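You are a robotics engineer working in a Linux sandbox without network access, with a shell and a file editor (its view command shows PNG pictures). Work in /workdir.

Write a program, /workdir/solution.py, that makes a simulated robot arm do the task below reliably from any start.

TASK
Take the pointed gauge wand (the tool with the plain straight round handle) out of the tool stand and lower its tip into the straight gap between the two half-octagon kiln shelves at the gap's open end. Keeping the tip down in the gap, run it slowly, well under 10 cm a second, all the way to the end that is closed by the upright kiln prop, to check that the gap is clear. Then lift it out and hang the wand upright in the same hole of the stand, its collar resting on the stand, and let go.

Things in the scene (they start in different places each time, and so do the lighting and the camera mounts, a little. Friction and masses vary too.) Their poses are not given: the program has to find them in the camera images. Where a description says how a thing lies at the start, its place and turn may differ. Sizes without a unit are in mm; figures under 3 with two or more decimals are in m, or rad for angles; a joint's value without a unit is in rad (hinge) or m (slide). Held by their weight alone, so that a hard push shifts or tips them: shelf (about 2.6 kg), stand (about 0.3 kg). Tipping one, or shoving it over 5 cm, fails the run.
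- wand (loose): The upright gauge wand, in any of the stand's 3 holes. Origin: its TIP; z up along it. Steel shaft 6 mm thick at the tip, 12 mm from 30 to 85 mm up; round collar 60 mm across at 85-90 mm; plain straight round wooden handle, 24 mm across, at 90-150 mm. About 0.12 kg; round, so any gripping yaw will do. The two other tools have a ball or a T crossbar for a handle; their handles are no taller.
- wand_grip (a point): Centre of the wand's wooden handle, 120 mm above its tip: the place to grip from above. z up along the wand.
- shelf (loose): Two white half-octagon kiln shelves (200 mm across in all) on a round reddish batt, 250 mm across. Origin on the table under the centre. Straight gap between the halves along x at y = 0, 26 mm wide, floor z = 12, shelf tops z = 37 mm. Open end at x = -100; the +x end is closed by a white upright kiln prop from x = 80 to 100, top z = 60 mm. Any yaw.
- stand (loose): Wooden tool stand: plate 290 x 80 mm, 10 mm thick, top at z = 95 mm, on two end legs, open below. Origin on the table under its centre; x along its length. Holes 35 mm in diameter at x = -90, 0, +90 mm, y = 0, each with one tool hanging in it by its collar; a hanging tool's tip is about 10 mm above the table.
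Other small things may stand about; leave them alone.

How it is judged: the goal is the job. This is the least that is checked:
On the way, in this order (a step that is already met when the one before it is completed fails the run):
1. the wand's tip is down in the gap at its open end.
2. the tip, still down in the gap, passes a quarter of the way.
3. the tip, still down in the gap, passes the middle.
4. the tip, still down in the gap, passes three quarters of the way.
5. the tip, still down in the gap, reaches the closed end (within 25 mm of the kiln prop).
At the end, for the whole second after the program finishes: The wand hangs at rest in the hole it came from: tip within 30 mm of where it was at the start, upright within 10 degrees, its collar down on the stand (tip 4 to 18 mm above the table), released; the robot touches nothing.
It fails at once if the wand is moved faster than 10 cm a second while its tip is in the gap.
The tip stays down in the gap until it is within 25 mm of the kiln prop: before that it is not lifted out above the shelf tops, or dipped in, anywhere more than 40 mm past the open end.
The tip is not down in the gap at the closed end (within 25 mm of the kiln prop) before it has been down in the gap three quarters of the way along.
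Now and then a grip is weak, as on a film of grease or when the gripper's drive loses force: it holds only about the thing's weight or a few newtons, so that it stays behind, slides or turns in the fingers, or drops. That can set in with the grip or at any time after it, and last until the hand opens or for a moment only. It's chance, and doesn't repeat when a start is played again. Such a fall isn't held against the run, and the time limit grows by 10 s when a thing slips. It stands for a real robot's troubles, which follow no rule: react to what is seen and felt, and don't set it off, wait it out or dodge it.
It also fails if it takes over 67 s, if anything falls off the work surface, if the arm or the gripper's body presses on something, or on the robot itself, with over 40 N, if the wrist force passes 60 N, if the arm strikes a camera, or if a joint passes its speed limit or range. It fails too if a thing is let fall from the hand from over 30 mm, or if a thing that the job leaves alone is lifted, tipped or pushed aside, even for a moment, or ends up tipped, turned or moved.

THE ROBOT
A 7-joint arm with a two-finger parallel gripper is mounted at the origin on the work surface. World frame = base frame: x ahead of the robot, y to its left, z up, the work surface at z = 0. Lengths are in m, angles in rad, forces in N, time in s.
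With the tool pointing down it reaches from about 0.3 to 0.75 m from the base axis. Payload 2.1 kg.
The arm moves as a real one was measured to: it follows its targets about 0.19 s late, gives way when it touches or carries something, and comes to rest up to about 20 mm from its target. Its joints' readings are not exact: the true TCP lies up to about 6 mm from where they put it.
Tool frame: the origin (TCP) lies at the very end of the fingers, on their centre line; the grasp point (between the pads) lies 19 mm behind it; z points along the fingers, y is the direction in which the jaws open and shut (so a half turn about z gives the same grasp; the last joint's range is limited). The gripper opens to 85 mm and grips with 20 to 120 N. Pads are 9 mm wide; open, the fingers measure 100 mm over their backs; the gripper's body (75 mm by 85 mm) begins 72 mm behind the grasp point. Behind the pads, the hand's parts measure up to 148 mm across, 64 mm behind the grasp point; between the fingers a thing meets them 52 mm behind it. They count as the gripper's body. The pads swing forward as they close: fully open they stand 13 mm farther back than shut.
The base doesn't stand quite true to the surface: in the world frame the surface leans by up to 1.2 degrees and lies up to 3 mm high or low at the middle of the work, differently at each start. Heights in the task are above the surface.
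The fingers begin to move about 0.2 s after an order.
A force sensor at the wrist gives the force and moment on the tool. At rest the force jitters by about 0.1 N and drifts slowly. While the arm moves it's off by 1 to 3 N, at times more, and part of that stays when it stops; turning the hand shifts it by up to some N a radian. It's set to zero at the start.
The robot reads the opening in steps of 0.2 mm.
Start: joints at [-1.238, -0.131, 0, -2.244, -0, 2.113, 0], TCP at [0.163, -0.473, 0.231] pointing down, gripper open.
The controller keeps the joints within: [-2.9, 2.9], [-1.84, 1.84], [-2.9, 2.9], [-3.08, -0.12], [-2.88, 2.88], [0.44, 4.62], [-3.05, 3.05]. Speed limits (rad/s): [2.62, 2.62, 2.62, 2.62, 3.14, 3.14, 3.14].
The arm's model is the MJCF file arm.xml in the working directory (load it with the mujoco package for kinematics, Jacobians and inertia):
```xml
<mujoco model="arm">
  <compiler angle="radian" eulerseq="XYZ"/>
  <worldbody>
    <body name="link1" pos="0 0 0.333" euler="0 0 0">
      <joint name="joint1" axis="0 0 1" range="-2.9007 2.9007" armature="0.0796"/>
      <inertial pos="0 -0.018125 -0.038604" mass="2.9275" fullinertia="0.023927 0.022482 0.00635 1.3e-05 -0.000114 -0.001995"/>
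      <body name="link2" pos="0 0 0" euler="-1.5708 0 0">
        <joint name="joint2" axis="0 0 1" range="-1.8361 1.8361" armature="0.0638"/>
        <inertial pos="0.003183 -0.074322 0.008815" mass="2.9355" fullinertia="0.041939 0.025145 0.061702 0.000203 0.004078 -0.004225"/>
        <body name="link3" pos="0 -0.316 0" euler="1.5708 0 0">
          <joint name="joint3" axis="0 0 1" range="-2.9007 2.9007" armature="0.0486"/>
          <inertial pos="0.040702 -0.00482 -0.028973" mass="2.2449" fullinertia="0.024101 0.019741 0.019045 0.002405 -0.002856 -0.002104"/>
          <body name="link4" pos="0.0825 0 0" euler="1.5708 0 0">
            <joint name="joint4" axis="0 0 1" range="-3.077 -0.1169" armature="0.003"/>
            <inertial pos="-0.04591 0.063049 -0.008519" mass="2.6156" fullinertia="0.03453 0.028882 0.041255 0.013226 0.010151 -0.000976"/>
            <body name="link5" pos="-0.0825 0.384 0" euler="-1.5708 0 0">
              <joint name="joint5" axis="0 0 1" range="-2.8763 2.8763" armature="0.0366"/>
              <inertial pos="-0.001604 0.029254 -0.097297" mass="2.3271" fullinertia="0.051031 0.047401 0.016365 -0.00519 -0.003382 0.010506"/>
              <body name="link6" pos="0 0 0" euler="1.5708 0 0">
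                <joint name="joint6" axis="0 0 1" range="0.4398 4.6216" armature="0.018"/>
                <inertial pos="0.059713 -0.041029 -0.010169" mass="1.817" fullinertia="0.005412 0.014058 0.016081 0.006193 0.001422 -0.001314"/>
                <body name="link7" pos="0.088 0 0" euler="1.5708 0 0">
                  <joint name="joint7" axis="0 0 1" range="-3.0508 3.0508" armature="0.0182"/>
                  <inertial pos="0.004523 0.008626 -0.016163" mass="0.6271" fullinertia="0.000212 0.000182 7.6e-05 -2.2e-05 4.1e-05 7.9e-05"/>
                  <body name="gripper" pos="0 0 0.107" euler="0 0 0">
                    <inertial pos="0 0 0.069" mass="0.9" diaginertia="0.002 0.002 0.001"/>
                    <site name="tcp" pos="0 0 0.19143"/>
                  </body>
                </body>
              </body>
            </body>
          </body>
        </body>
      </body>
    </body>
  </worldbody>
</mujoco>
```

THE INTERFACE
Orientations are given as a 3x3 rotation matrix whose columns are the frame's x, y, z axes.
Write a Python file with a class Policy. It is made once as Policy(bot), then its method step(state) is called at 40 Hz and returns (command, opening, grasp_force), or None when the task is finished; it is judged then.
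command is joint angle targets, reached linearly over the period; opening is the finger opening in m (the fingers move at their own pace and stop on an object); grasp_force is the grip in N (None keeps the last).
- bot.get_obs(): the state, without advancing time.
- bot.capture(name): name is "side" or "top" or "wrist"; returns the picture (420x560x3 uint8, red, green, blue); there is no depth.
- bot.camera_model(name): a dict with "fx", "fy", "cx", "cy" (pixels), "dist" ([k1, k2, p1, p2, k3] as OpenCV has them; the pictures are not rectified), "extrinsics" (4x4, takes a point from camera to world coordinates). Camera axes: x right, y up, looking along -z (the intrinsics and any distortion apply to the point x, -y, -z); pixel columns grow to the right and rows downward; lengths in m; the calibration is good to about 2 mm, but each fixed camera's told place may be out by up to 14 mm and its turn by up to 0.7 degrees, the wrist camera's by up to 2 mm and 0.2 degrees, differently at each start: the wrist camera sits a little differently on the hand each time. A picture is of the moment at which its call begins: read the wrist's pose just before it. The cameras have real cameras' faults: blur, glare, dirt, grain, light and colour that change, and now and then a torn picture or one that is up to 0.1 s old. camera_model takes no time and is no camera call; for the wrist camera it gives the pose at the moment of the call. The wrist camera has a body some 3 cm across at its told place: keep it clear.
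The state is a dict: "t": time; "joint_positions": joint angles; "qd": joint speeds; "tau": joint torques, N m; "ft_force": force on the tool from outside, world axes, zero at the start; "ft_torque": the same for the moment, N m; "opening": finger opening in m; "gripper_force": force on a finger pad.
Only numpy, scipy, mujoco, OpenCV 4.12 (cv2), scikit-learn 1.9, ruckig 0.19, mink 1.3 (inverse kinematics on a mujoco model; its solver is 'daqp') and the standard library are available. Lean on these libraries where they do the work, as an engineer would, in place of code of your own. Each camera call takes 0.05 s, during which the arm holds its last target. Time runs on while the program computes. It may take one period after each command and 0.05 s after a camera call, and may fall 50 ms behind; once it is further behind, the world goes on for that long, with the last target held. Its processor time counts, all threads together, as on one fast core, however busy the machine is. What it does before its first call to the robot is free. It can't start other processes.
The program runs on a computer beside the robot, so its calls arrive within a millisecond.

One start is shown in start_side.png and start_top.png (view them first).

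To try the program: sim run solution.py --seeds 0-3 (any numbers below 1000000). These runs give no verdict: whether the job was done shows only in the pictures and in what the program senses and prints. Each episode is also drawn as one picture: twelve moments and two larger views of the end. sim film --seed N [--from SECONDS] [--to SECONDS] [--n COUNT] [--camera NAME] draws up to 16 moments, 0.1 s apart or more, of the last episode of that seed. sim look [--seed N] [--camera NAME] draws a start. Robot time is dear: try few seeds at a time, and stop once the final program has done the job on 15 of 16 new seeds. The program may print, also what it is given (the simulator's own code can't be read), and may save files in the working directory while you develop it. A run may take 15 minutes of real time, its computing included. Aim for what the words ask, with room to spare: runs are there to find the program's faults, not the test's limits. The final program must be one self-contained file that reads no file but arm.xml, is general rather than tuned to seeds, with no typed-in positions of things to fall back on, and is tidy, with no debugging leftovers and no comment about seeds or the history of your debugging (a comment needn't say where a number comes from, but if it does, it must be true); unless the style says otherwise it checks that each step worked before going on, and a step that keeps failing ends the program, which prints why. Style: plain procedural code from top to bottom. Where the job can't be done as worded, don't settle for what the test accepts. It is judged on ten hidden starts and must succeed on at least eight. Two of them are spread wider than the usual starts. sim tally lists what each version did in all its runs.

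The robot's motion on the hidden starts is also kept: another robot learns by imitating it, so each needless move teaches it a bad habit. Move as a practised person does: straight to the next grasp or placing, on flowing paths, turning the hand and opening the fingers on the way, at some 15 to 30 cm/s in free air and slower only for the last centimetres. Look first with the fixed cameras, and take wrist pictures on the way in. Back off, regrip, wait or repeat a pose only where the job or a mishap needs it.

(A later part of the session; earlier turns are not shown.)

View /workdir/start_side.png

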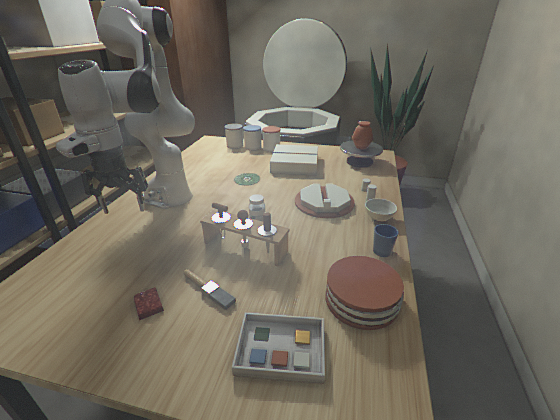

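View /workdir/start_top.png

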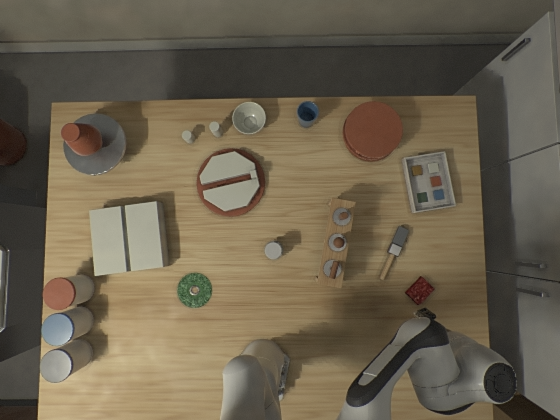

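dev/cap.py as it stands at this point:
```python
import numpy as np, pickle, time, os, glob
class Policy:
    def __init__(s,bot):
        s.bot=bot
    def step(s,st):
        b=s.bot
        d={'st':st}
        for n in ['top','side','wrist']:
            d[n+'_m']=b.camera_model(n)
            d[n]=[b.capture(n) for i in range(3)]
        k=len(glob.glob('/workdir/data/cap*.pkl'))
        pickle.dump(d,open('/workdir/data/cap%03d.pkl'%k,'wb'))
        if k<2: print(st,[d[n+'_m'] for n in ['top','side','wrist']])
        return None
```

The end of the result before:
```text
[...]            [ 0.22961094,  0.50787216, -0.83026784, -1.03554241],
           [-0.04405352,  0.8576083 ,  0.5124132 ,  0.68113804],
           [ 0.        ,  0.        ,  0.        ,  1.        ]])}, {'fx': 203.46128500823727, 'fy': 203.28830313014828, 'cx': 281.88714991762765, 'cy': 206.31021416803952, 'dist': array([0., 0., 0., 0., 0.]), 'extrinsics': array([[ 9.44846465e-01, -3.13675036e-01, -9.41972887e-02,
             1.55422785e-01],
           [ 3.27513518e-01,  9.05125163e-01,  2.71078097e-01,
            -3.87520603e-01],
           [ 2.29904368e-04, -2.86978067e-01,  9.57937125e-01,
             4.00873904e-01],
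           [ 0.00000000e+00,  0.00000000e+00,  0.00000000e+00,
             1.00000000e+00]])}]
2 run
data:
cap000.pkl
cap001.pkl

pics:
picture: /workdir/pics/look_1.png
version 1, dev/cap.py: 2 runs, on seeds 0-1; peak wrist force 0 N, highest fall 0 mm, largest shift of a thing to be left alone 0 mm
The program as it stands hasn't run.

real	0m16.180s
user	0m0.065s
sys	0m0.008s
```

```bash
cd /workdir; sim run dev/cap.py --seeds 2-23 | grep -c ran; cat > dev/mont.py <<'E'
import pickle,cv2,numpy as np,sys,glob
D=[pickle.load(open(f,'rb')) for f in sorted(glob.glob('data/cap*.pkl'))]
for n in ['top','side']:
  for k in range(0,len(D),12):
    ims=[d[n][0][...,::-1] for d in D[k:k+12]]
    cv2.imwrite(f'dev/m_{n}{k}.png',np.vstack([np.hstack(ims[i:i+3]) for i in range(0,12,3)]))
cv2.imwrite('dev/w.png',np.hstack([d['wrist'][0][...,::-1] for d in D[:3]]))
E
python dev/mont.py; ls pics
```

View /workdir/dev/m_top0.png

View /workdir/dev/m_side0.png

View /workdir/dev/m_top12.png

View /workdir/dev/w.png

```text
22
look_1.png
```

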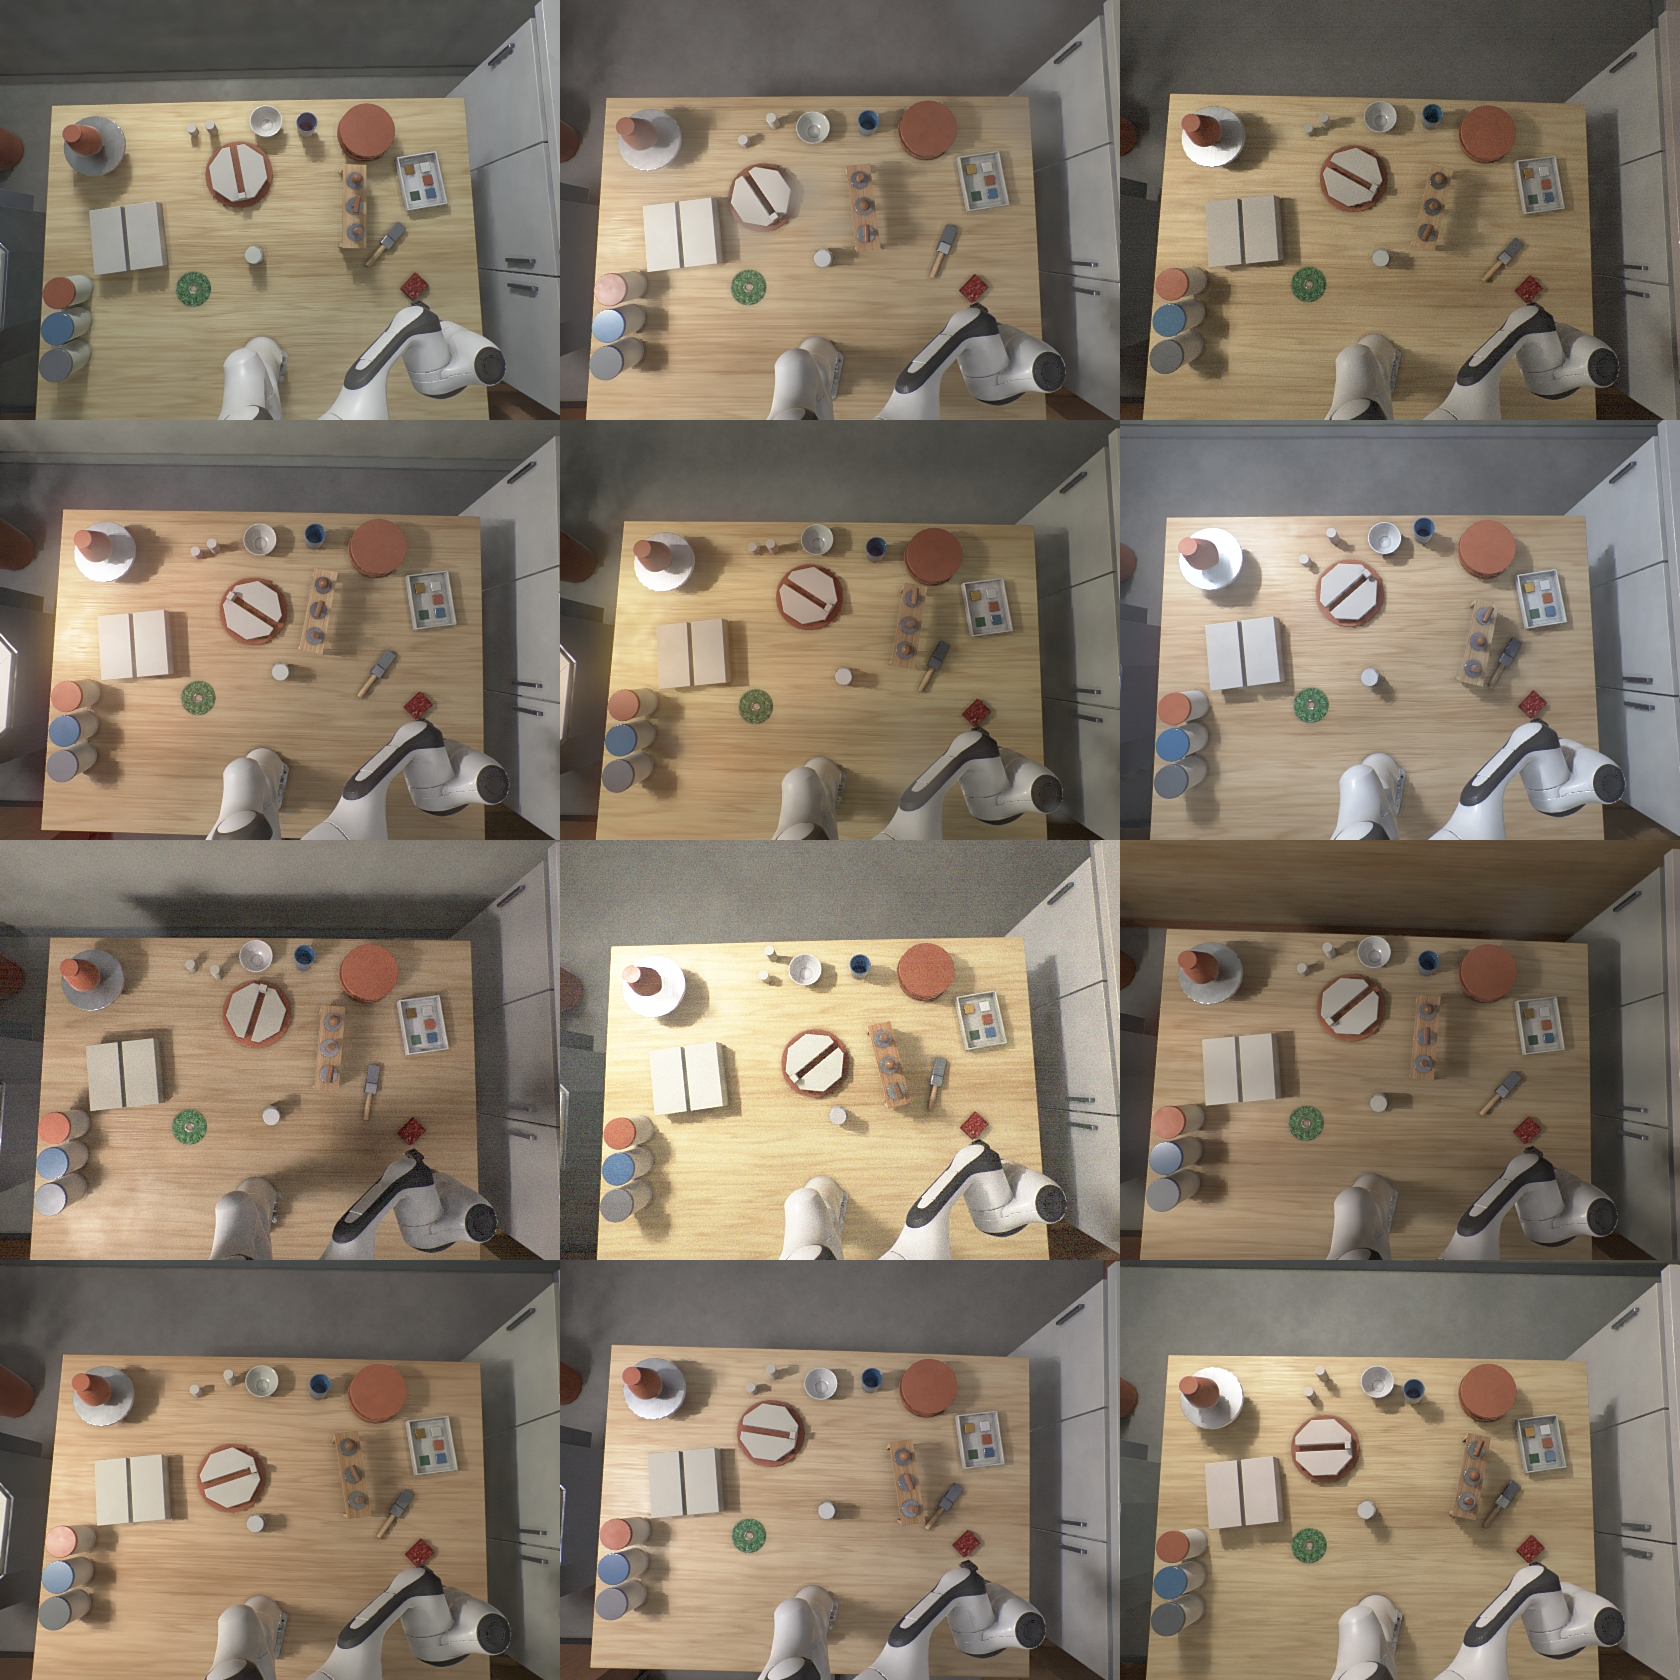

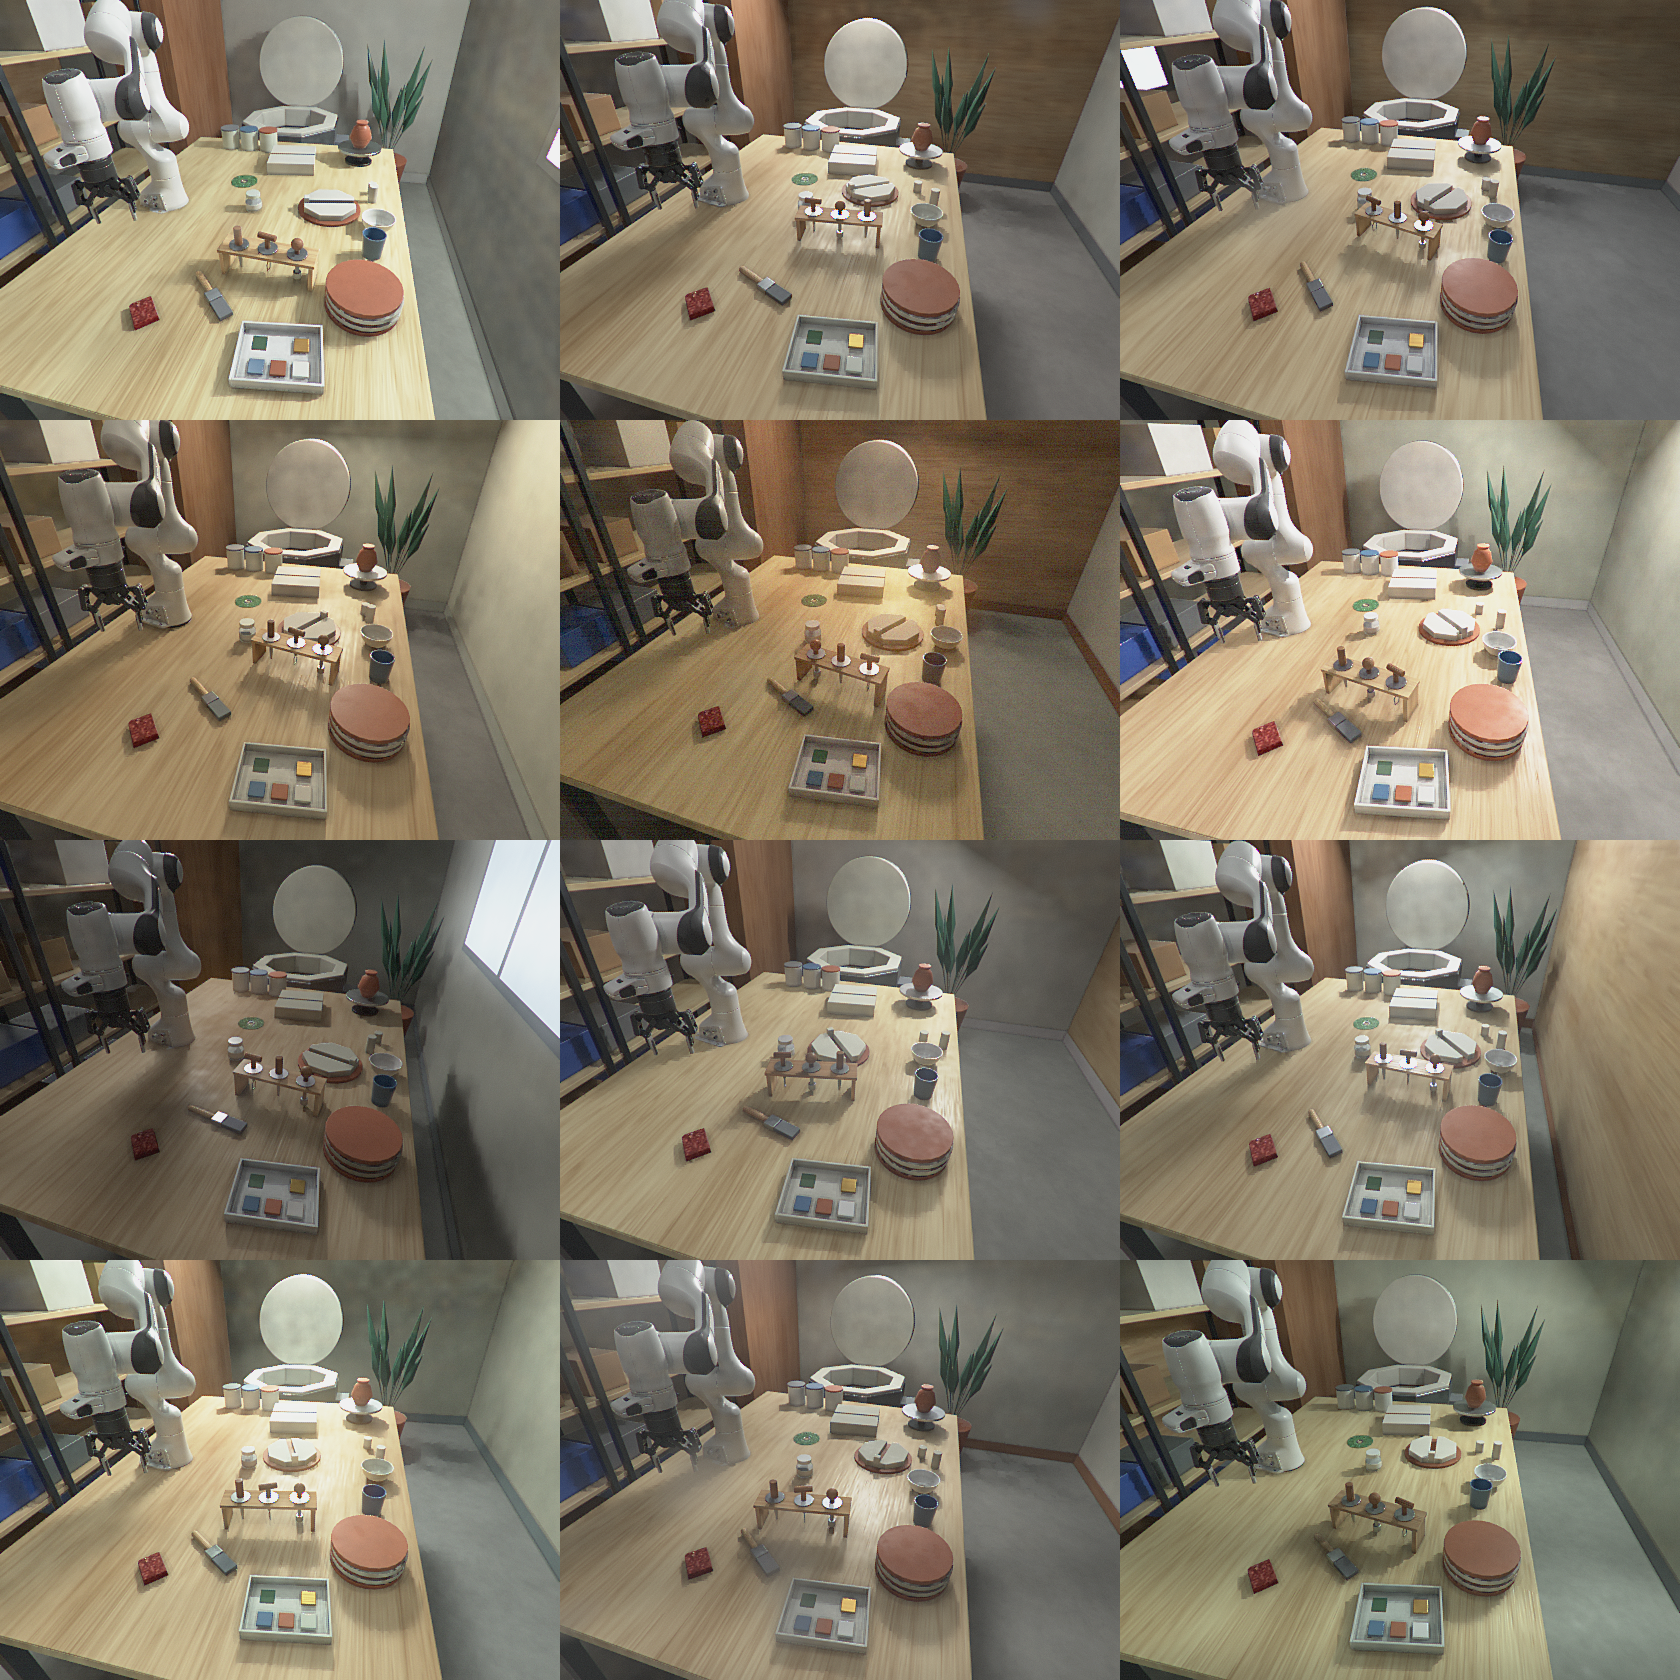

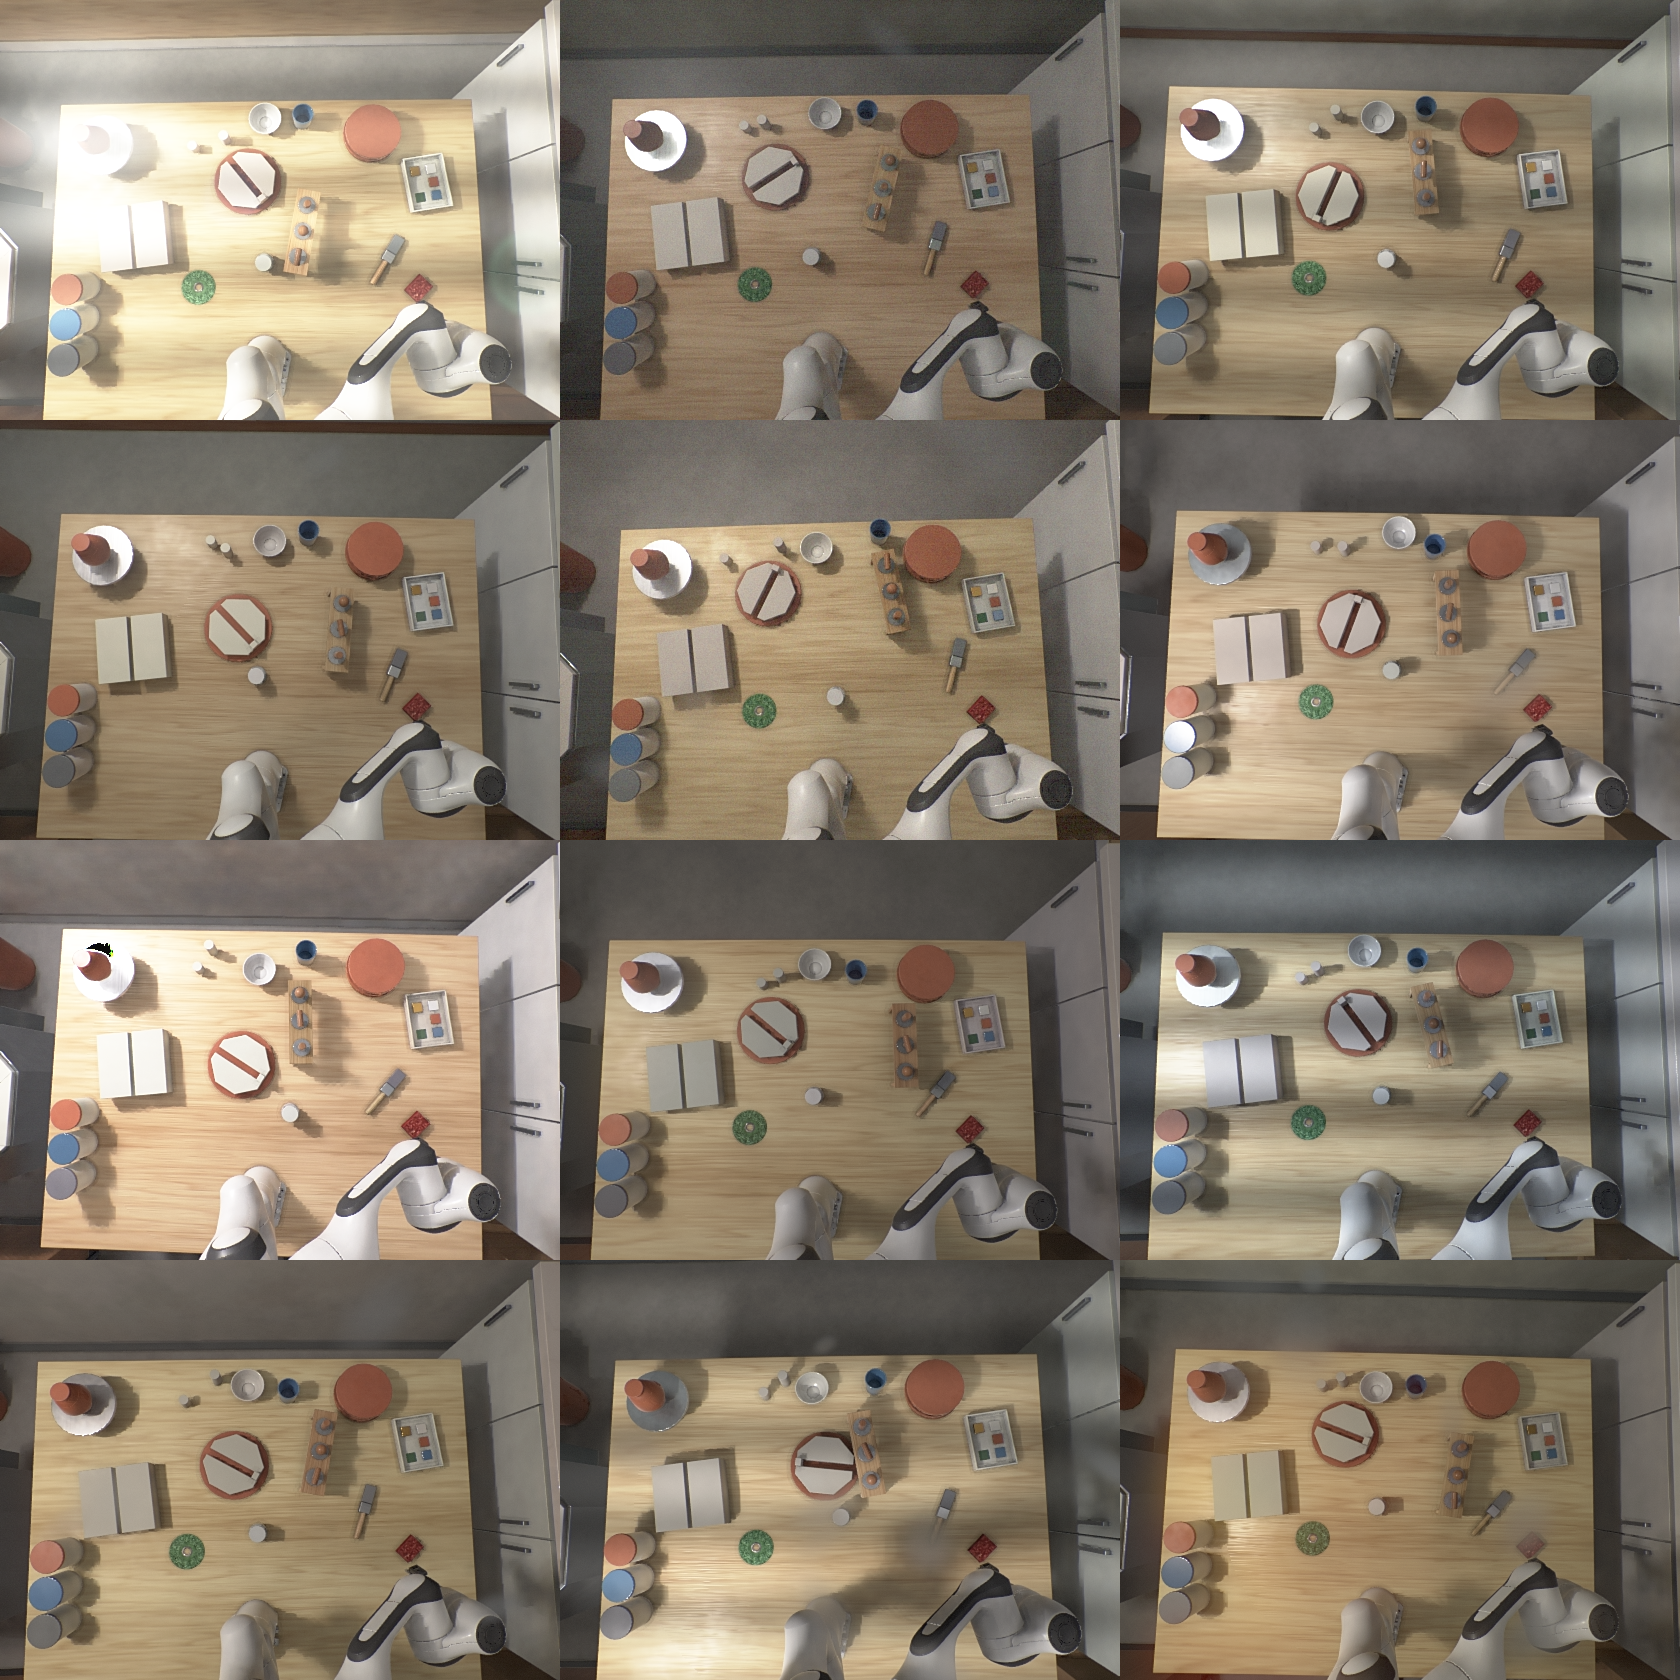

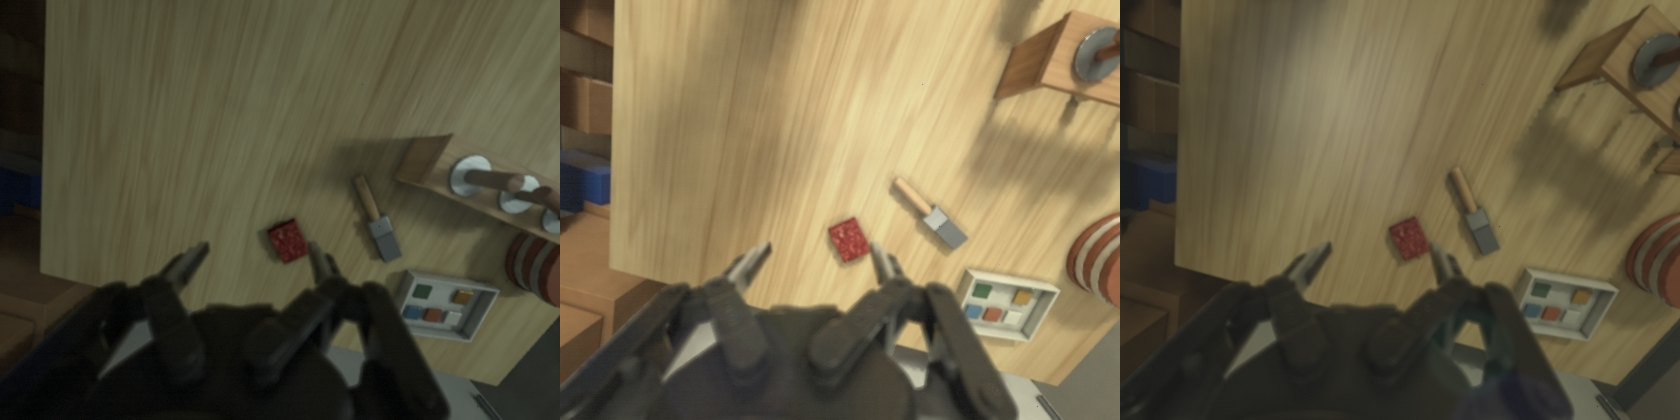

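```bash
cd /workdir; cat > dev/geo.py <<'E'
import numpy as np, cv2, pickle, glob
def project(cam,P):
    T=cam['extrinsics']; c=(np.asarray(P)-T[:3,3])@T[:3,:3]
    x=c[...,0]/-c[...,2]; y=c[...,1]/c[...,2]
    k1,k2,p1,p2,k3=cam['dist']; r=x*x+y*y; g=1+r*(k1+r*(k2+r*k3))
    return np.stack([cam['fx']*(x*g+2*p1*x*y+p2*(r+2*x*x))+cam['cx'],cam['fy']*(y*g+p1*(r+2*y*y)+2*p2*x*y)+cam['cy']],-1)
def rect(im,cam,z,x0,x1,y0,y1,res):
    X,Y=np.meshgrid(np.arange(x0,x1,res),np.arange(y1,y0,-res))
    uv=project(cam,np.stack([X,Y,0*X+z],-1)).astype('f4')
    return cv2.remap(im,uv[...,0],uv[...,1],cv2.INTER_CUBIC)
def load(): return [pickle.load(open(f,'rb')) for f in sorted(glob.glob('/workdir/data/cap*.pkl'))]
E
cat > dev/z.py <<'E'
from geo import *
D=load()
ims=[rect(np.mean(d['top'],0).astype('u1'),d['top_m'],.1,.3,.8,-.42,-.02,.0012)[...,::-1] for d in D[:16]]
cv2.imwrite('dev/a.png',np.vstack([np.hstack(ims[i:i+4]) for i in range(0,16,4)]))
ims=[]
for d in D[:16]:
    u,v=project(d['side_m'],[.55,-.25,.08]).astype(int)
    ims.append(cv2.resize(np.mean(d['side'],0).astype('u1')[v-55:v+55,u-75:u+75,::-1],None,fx=3,fy=3,interpolation=cv2.INTER_CUBIC))
cv2.imwrite('dev/b.png',np.vstack([np.hstack(ims[i:i+4]) for i in range(0,16,4)]))
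import mujoco
m=mujoco.MjModel.from_xml_path('arm.xml');dd=mujoco.MjData(m)
for d in D[:4]:
    dd.qpos[:]=d['st']['joint_positions'];mujoco.mj_kinematics(m,dd)
    T=np.eye(4);T[:3,:3]=dd.site_xmat[0].reshape(3,3);T[:3,3]=dd.site_xpos[0]
    print(T.round(3));print((np.linalg.inv(T)@d['wrist_m']['extrinsics']).round(4))
E
python dev/z.py
```

View /workdir/dev/a.png

View /workdir/dev/b.png

```text
[[ 0.327 -0.945 -0.001  0.163]
 [-0.945 -0.327  0.004 -0.472]
 [-0.004 -0.    -1.     0.229]
 [ 0.     0.     0.     1.   ]]
[[-9.000e-04 -9.567e-01 -2.911e-01 -8.340e-02]
 [-1.000e+00  8.000e-04  5.000e-04 -2.030e-02]
 [-2.000e-04  2.911e-01 -9.567e-01 -1.714e-01]
 [ 0.000e+00  0.000e+00  0.000e+00  1.000e+00]]
[[ 0.327 -0.945 -0.001  0.163]
 [-0.945 -0.327  0.004 -0.472]
 [-0.004 -0.    -1.     0.229]
 [ 0.     0.     0.     1.   ]]
[[-9.000e-04 -9.567e-01 -2.911e-01 -8.340e-02]
 [-1.000e+00  8.000e-04  5.000e-04 -2.030e-02]
 [-2.000e-04  2.911e-01 -9.567e-01 -1.714e-01]
 [ 0.000e+00  0.000e+00  0.000e+00  1.000e+00]]
[[ 0.327 -0.945 -0.001  0.163]
 [-0.945 -0.327  0.004 -0.472]
 [-0.004 -0.    -1.     0.229]
 [ 0.     0.     0.     1.   ]]
[[-9.000e-04 -9.567e-01 -2.911e-01 -8.340e-02]
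 [-1.000e+00  8.000e-04  5.000e-04 -2.030e-02]
 [-2.000e-04  2.911e-01 -9.567e-01 -1.714e-01]
 [ 0.000e+00  0.000e+00  0.000e+00  1.000e+00]]
[[ 0.327 -0.945 -0.001  0.163]
 [-0.945 -0.327  0.004 -0.472]
 [-0.004 -0.    -1.     0.229]
 [ 0.     0.     0.     1.   ]]
[[-9.000e-04 -9.567e-01 -2.911e-01 -8.340e-02]
 [-1.000e+00  8.000e-04  5.000e-04 -2.030e-02]
 [-2.000e-04  2.911e-01 -9.567e-01 -1.714e-01]
 [ 0.000e+00  0.000e+00  0.000e+00  1.000e+00]]
```

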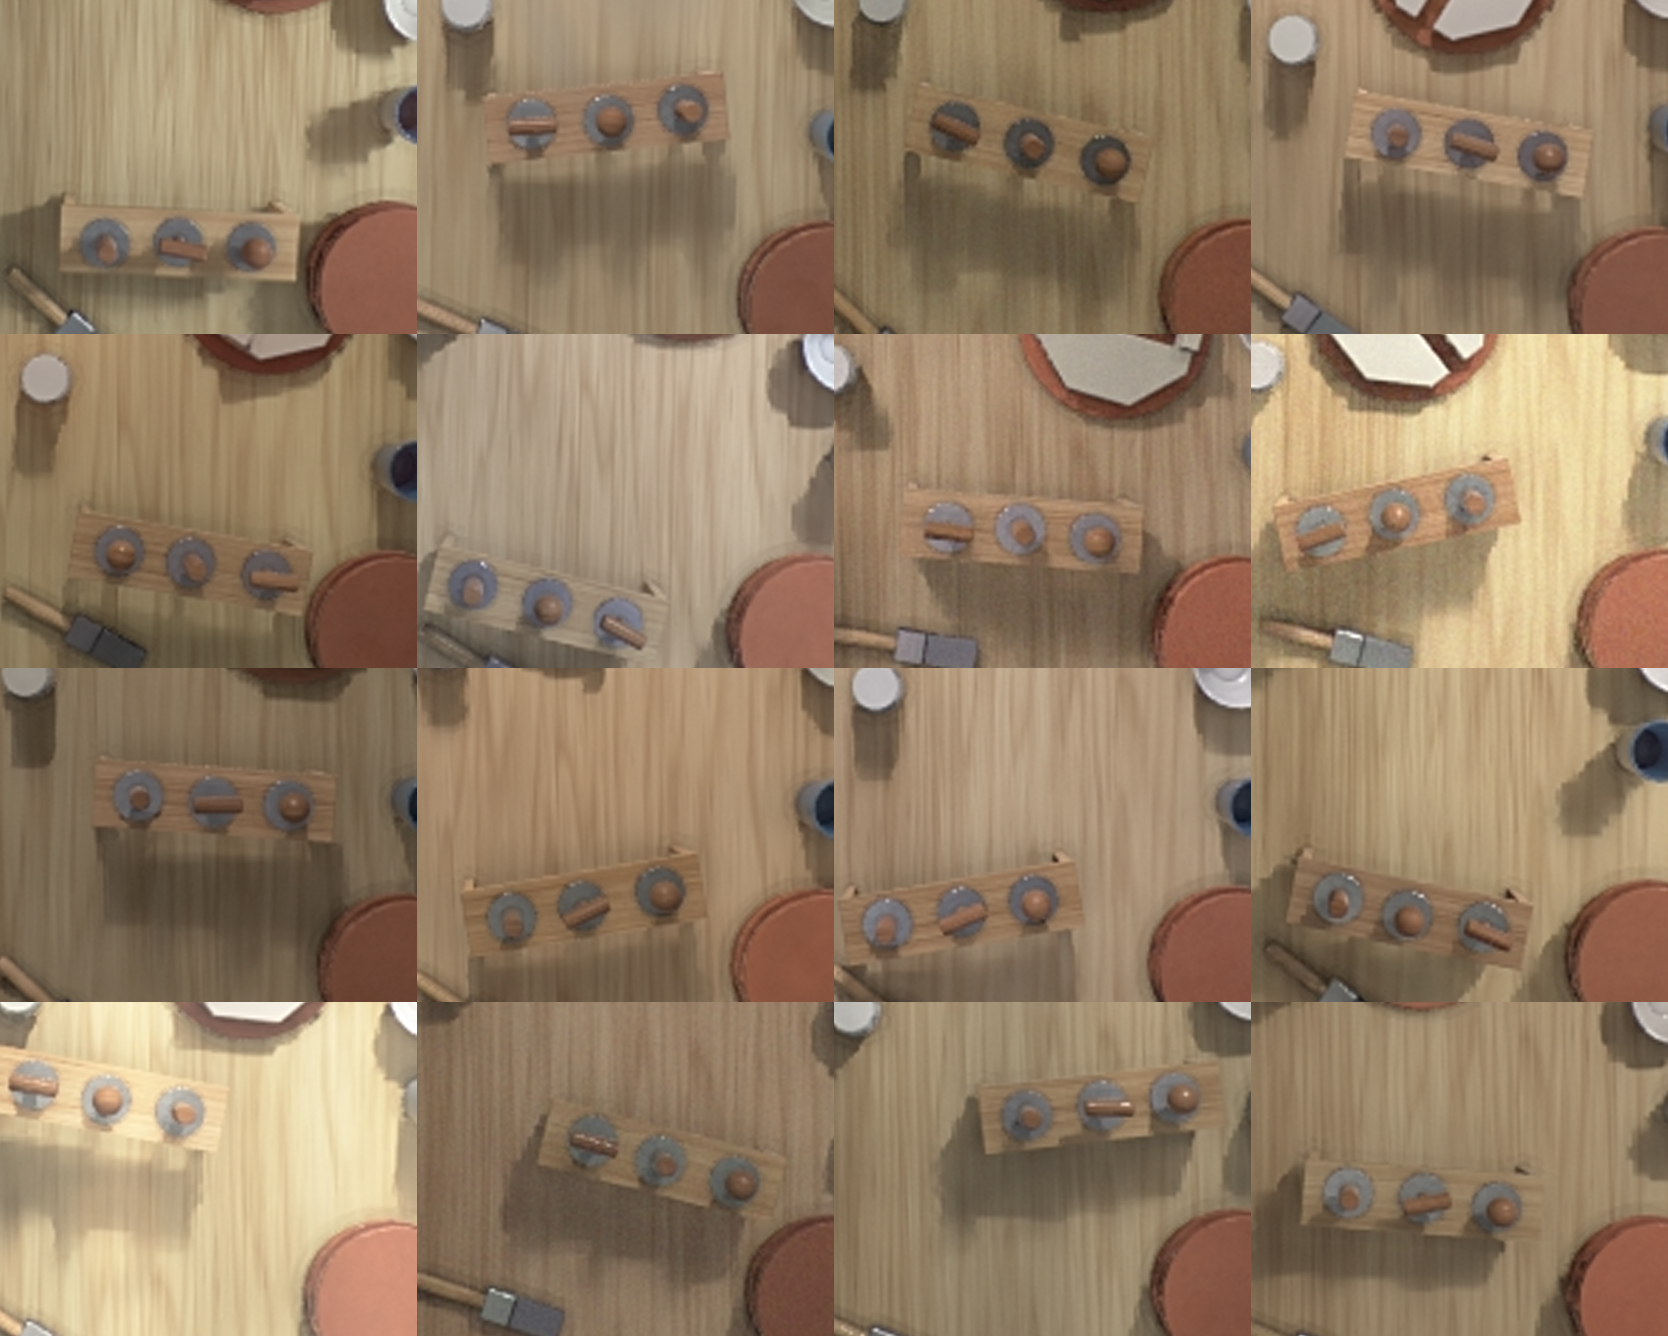

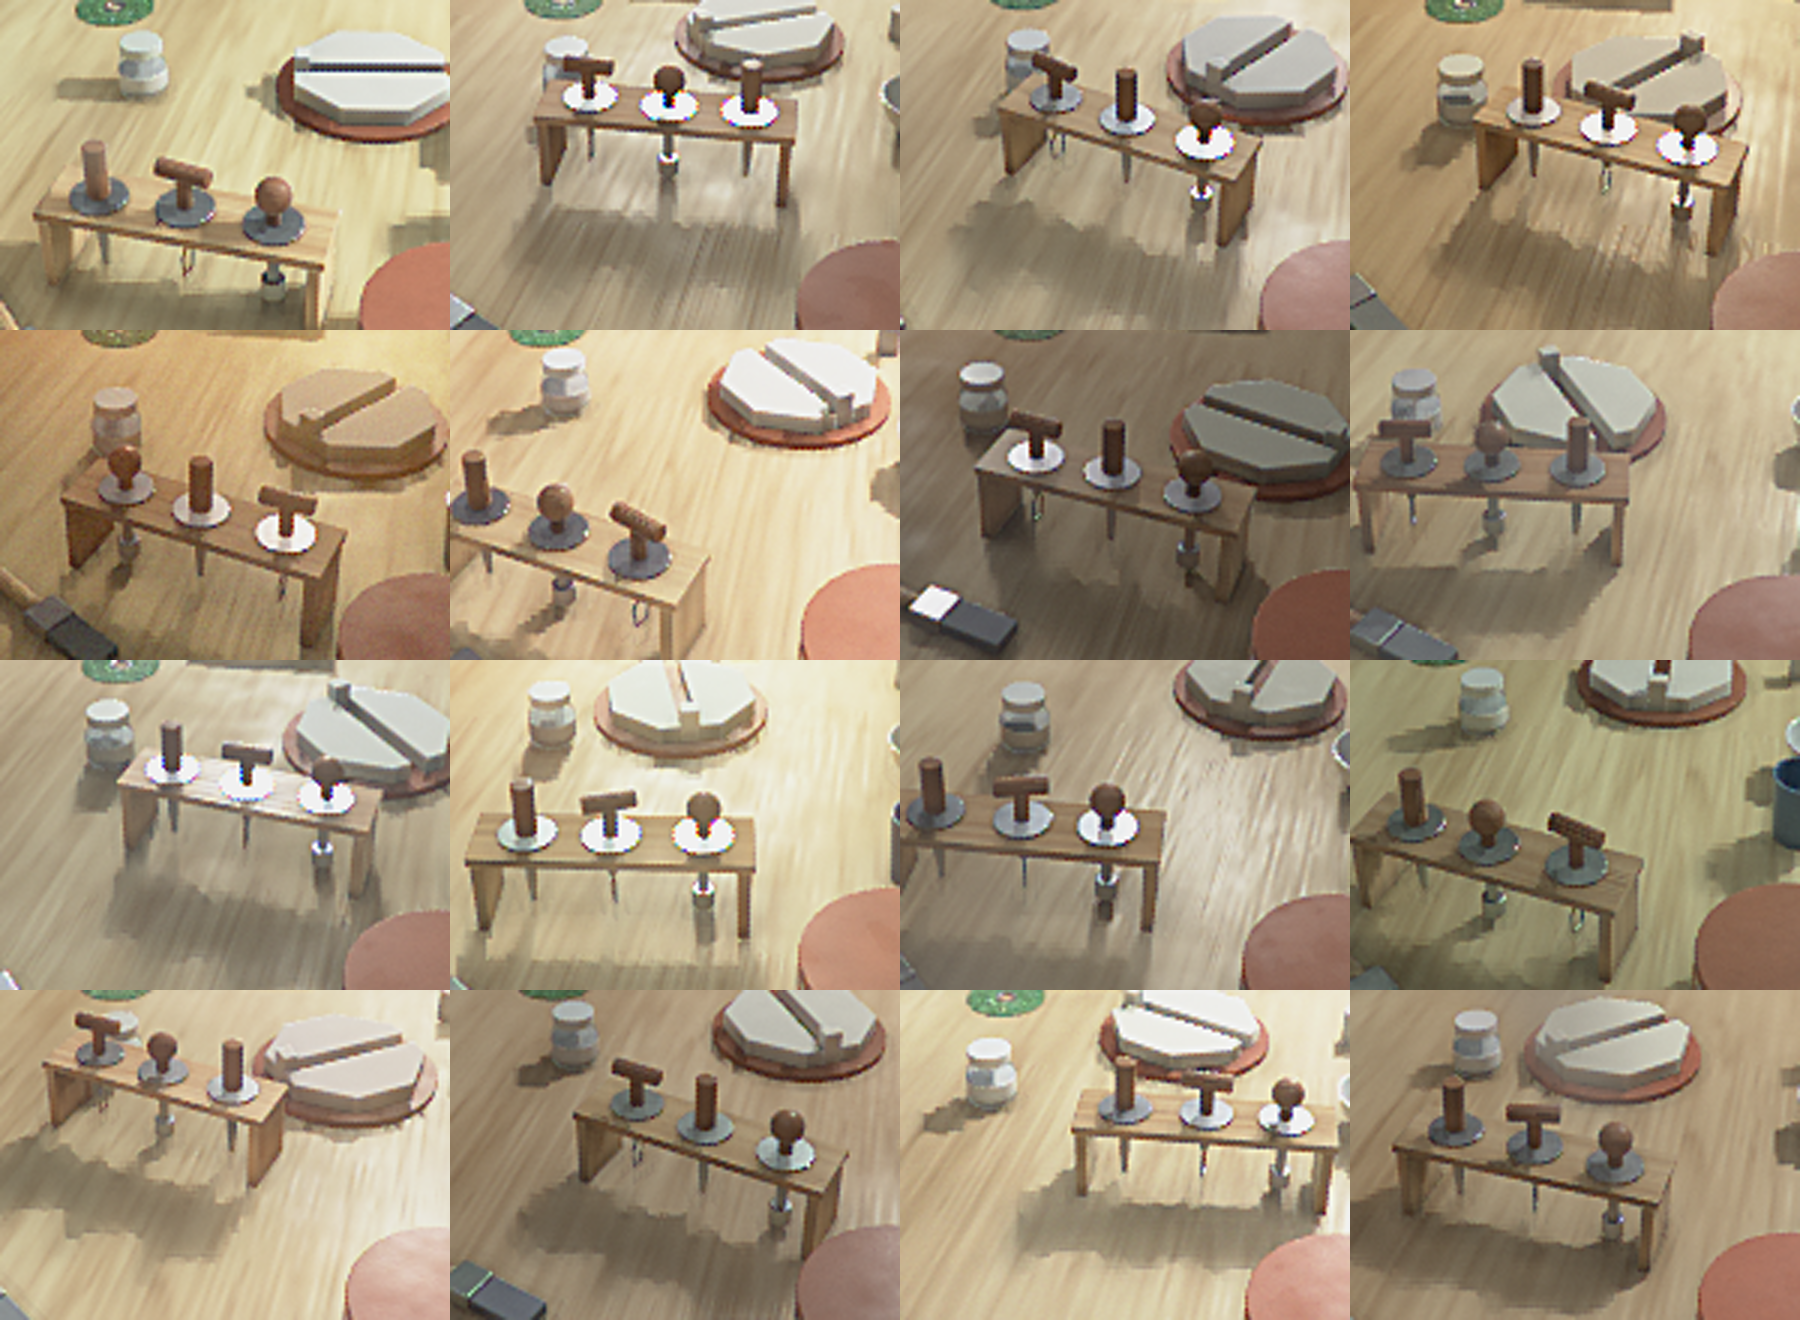

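```bash
cd /workdir; cat > dev/coarse.py <<'E'
from geo import *
import time
CELL=.004
XS=np.arange(.1,.95,CELL); YS=np.arange(-.65,.65,CELL)
def sample(img,cam,P):
    uv=project(cam,P).astype('f4')
    return cv2.remap(img,uv[...,0],uv[...,1],cv2.INTER_LINEAR,borderMode=cv2.BORDER_REPLICATE)
def plan(img,cam,z):
    X,Y=np.meshgrid(XS,YS,indexing='ij')
    return sample(img,cam,np.stack([X,Y,0*X+z],-1))
def logim(im): return np.log(im.astype('f4')+10)
def find_stand(L,cam):
    w=plan(L[...,0]-L[...,2],cam,.1)
    a=np.arange(-10,11)*CELL; r=np.hypot(*np.meshgrid(a,a))
    ring=((r>.019)&(r<.029)).astype('f4'); out=((r>.032)&(r<.041)).astype('f4'); core=(r<.010).astype('f4')
    f=lambda k: cv2.filter2D(w,-1,k/k.sum())
    g=f(ring); resp=np.minimum(f(out)-g,2*(f(core)-g)+.05)
    best=[]
    for yaw in np.radians(np.arange(-90,90,2)):
        d=.09/CELL*np.array([np.sin(yaw),np.cos(yaw)])
        s=[cv2.warpAffine(resp,np.array([[1,0,k*d[0]],[0,1,k*d[1]]]),resp.shape[::-1]) for k in(-1,1)]
        sc=np.minimum(np.minimum(*s),resp)+(s[0]+s[1]+resp)/6
        i,j=np.unravel_index(sc.argmax(),sc.shape)
        best.append((sc[i,j],XS[i],YS[j],yaw))
    b=max(best); sec=max([c for c in best if np.hypot(c[1]-b[1],c[2]-b[2])>.03]+[(0,)])
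    return b,sec[0]
def find_shelf(L,cam):
    w=plan(L[...,0]-L[...,1],cam,.03)
    a=np.arange(-31,32)*CELL; X,Y=np.meshgrid(a,a,indexing='ij'); r=np.hypot(X,Y)
    ring=((r>.106)&(r<.122)).astype('f4'); disc=(r<.09).astype('f4')
    resp=cv2.filter2D(w,-1,ring/ring.sum()-disc/disc.sum())
    i,j=np.unravel_index(resp.argmax(),resp.shape)
    r2=resp.copy(); cv2.circle(r2,(j,i),15,-1,-1)
    return resp[i,j],XS[i],YS[j],r2.max()
if __name__=='__main__':
  for k,d in enumerate(load()):
    t=time.time(); L=logim(np.median(d['top'],0))
    print(k,*[np.round(x,3) for x in find_stand(L,d['top_m'])],np.round(find_shelf(L,d['top_m']),3),round(time.time()-t,2))
E
python dev/coarse.py
python - <<'E'
import sys;sys.path.insert(0,'dev')
from coarse import *
D=load();ims=[]
for d in D[12:24]:
    im=np.mean(d['top'],0).astype('u1');_,x,y,_=find_shelf(logim(im),d['top_m'])
    ims.append(rect(im,d['top_m'],.037,x-.15,x+.14999,y-.14999,y+.15,.001)[...,::-1])
cv2.imwrite('dev/a.png',np.vstack([np.hstack(ims[i:i+4]) for i in range(0,12,4)]))
E
```

View /workdir/dev/a.png

```text
0 [ 0.307  0.512 -0.314 -0.035] 0.105 [0.271 0.648 0.09  0.151] 0.22
1 [ 0.321  0.528 -0.162  0.07 ] 0.094 [ 0.148  0.108 -0.534  0.142] 0.2
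2 [ 0.239  0.536 -0.194 -0.244] 0.076 [0.271 0.648 0.094 0.169] 0.2
3 [ 0.269  0.56  -0.194 -0.14 ] 0.104 [0.269 0.568 0.042 0.147] 0.18
4 [ 0.335  0.532 -0.294 -0.175] 0.081 [0.283 0.64  0.054 0.154] 0.18
5 [ 0.298  0.456 -0.346 -0.244] 0.072 [0.249 0.648 0.098 0.171] 0.2
6 [ 0.302  0.524 -0.258 -0.07 ] 0.135 [0.295 0.652 0.002 0.177] 0.17
7 [ 0.386  0.472 -0.238  0.209] 0.107 [0.279 0.492 0.022 0.117] 0.19
8 [ 0.4    0.556 -0.182 -0.035] 0.103 [0.268 0.668 0.09  0.15 ] 0.18
9 [ 0.348  0.5   -0.306  0.175] 0.102 [0.295 0.484 0.118 0.198] 0.17
10 [ 0.387  0.452 -0.314  0.175] 0.091 [0.277 0.624 0.174 0.163] 0.17
11 [ 0.346  0.488 -0.314 -0.209] 0.088 [0.235 0.596 0.198 0.158] 0.2
12 [ 0.254  0.428 -0.134 -0.175] 0.068 [0.192 0.616 0.058 0.146] 0.17
13 [ 0.339  0.596 -0.21  -0.279] 0.106 [0.172 0.256 0.25  0.163] 0.18
14 [ 0.358  0.62  -0.146  0.14 ] 0.092 [0.242 0.536 0.186 0.154] 0.24
15 [ 0.276  0.504 -0.258 -0.105] 0.073 [0.273 0.512 0.102 0.153] 0.17
16 [ 0.361  0.648 -0.25   0.175] 0.101 [0.212 0.668 0.194 0.165] 0.17
17 [ 0.308  0.552 -0.21   0.07 ] 0.112 [0.265 0.512 0.13  0.153] 0.17
18 [ 0.37   0.592 -0.122  0.035] 0.111 [0.323 0.444 0.086 0.203] 0.19
19 [ 0.305  0.544 -0.294  0.   ] 0.111 [0.268 0.604 0.182 0.127] 0.22
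20 [ 0.355  0.584 -0.21   0.244] 0.097 [0.245 0.604 0.054 0.163] 0.17
21 [ 0.336  0.596 -0.218 -0.209] 0.112 [0.293 0.56  0.082 0.14 ] 0.17
22 [ 0.375  0.56  -0.154  0.14 ] 0.104 [ 0.222  0.528 -0.01   0.153] 0.17
23 [ 0.313  0.48  -0.274 -0.14 ] 0.079 [0.313 0.632 0.122 0.106] 0.17
```

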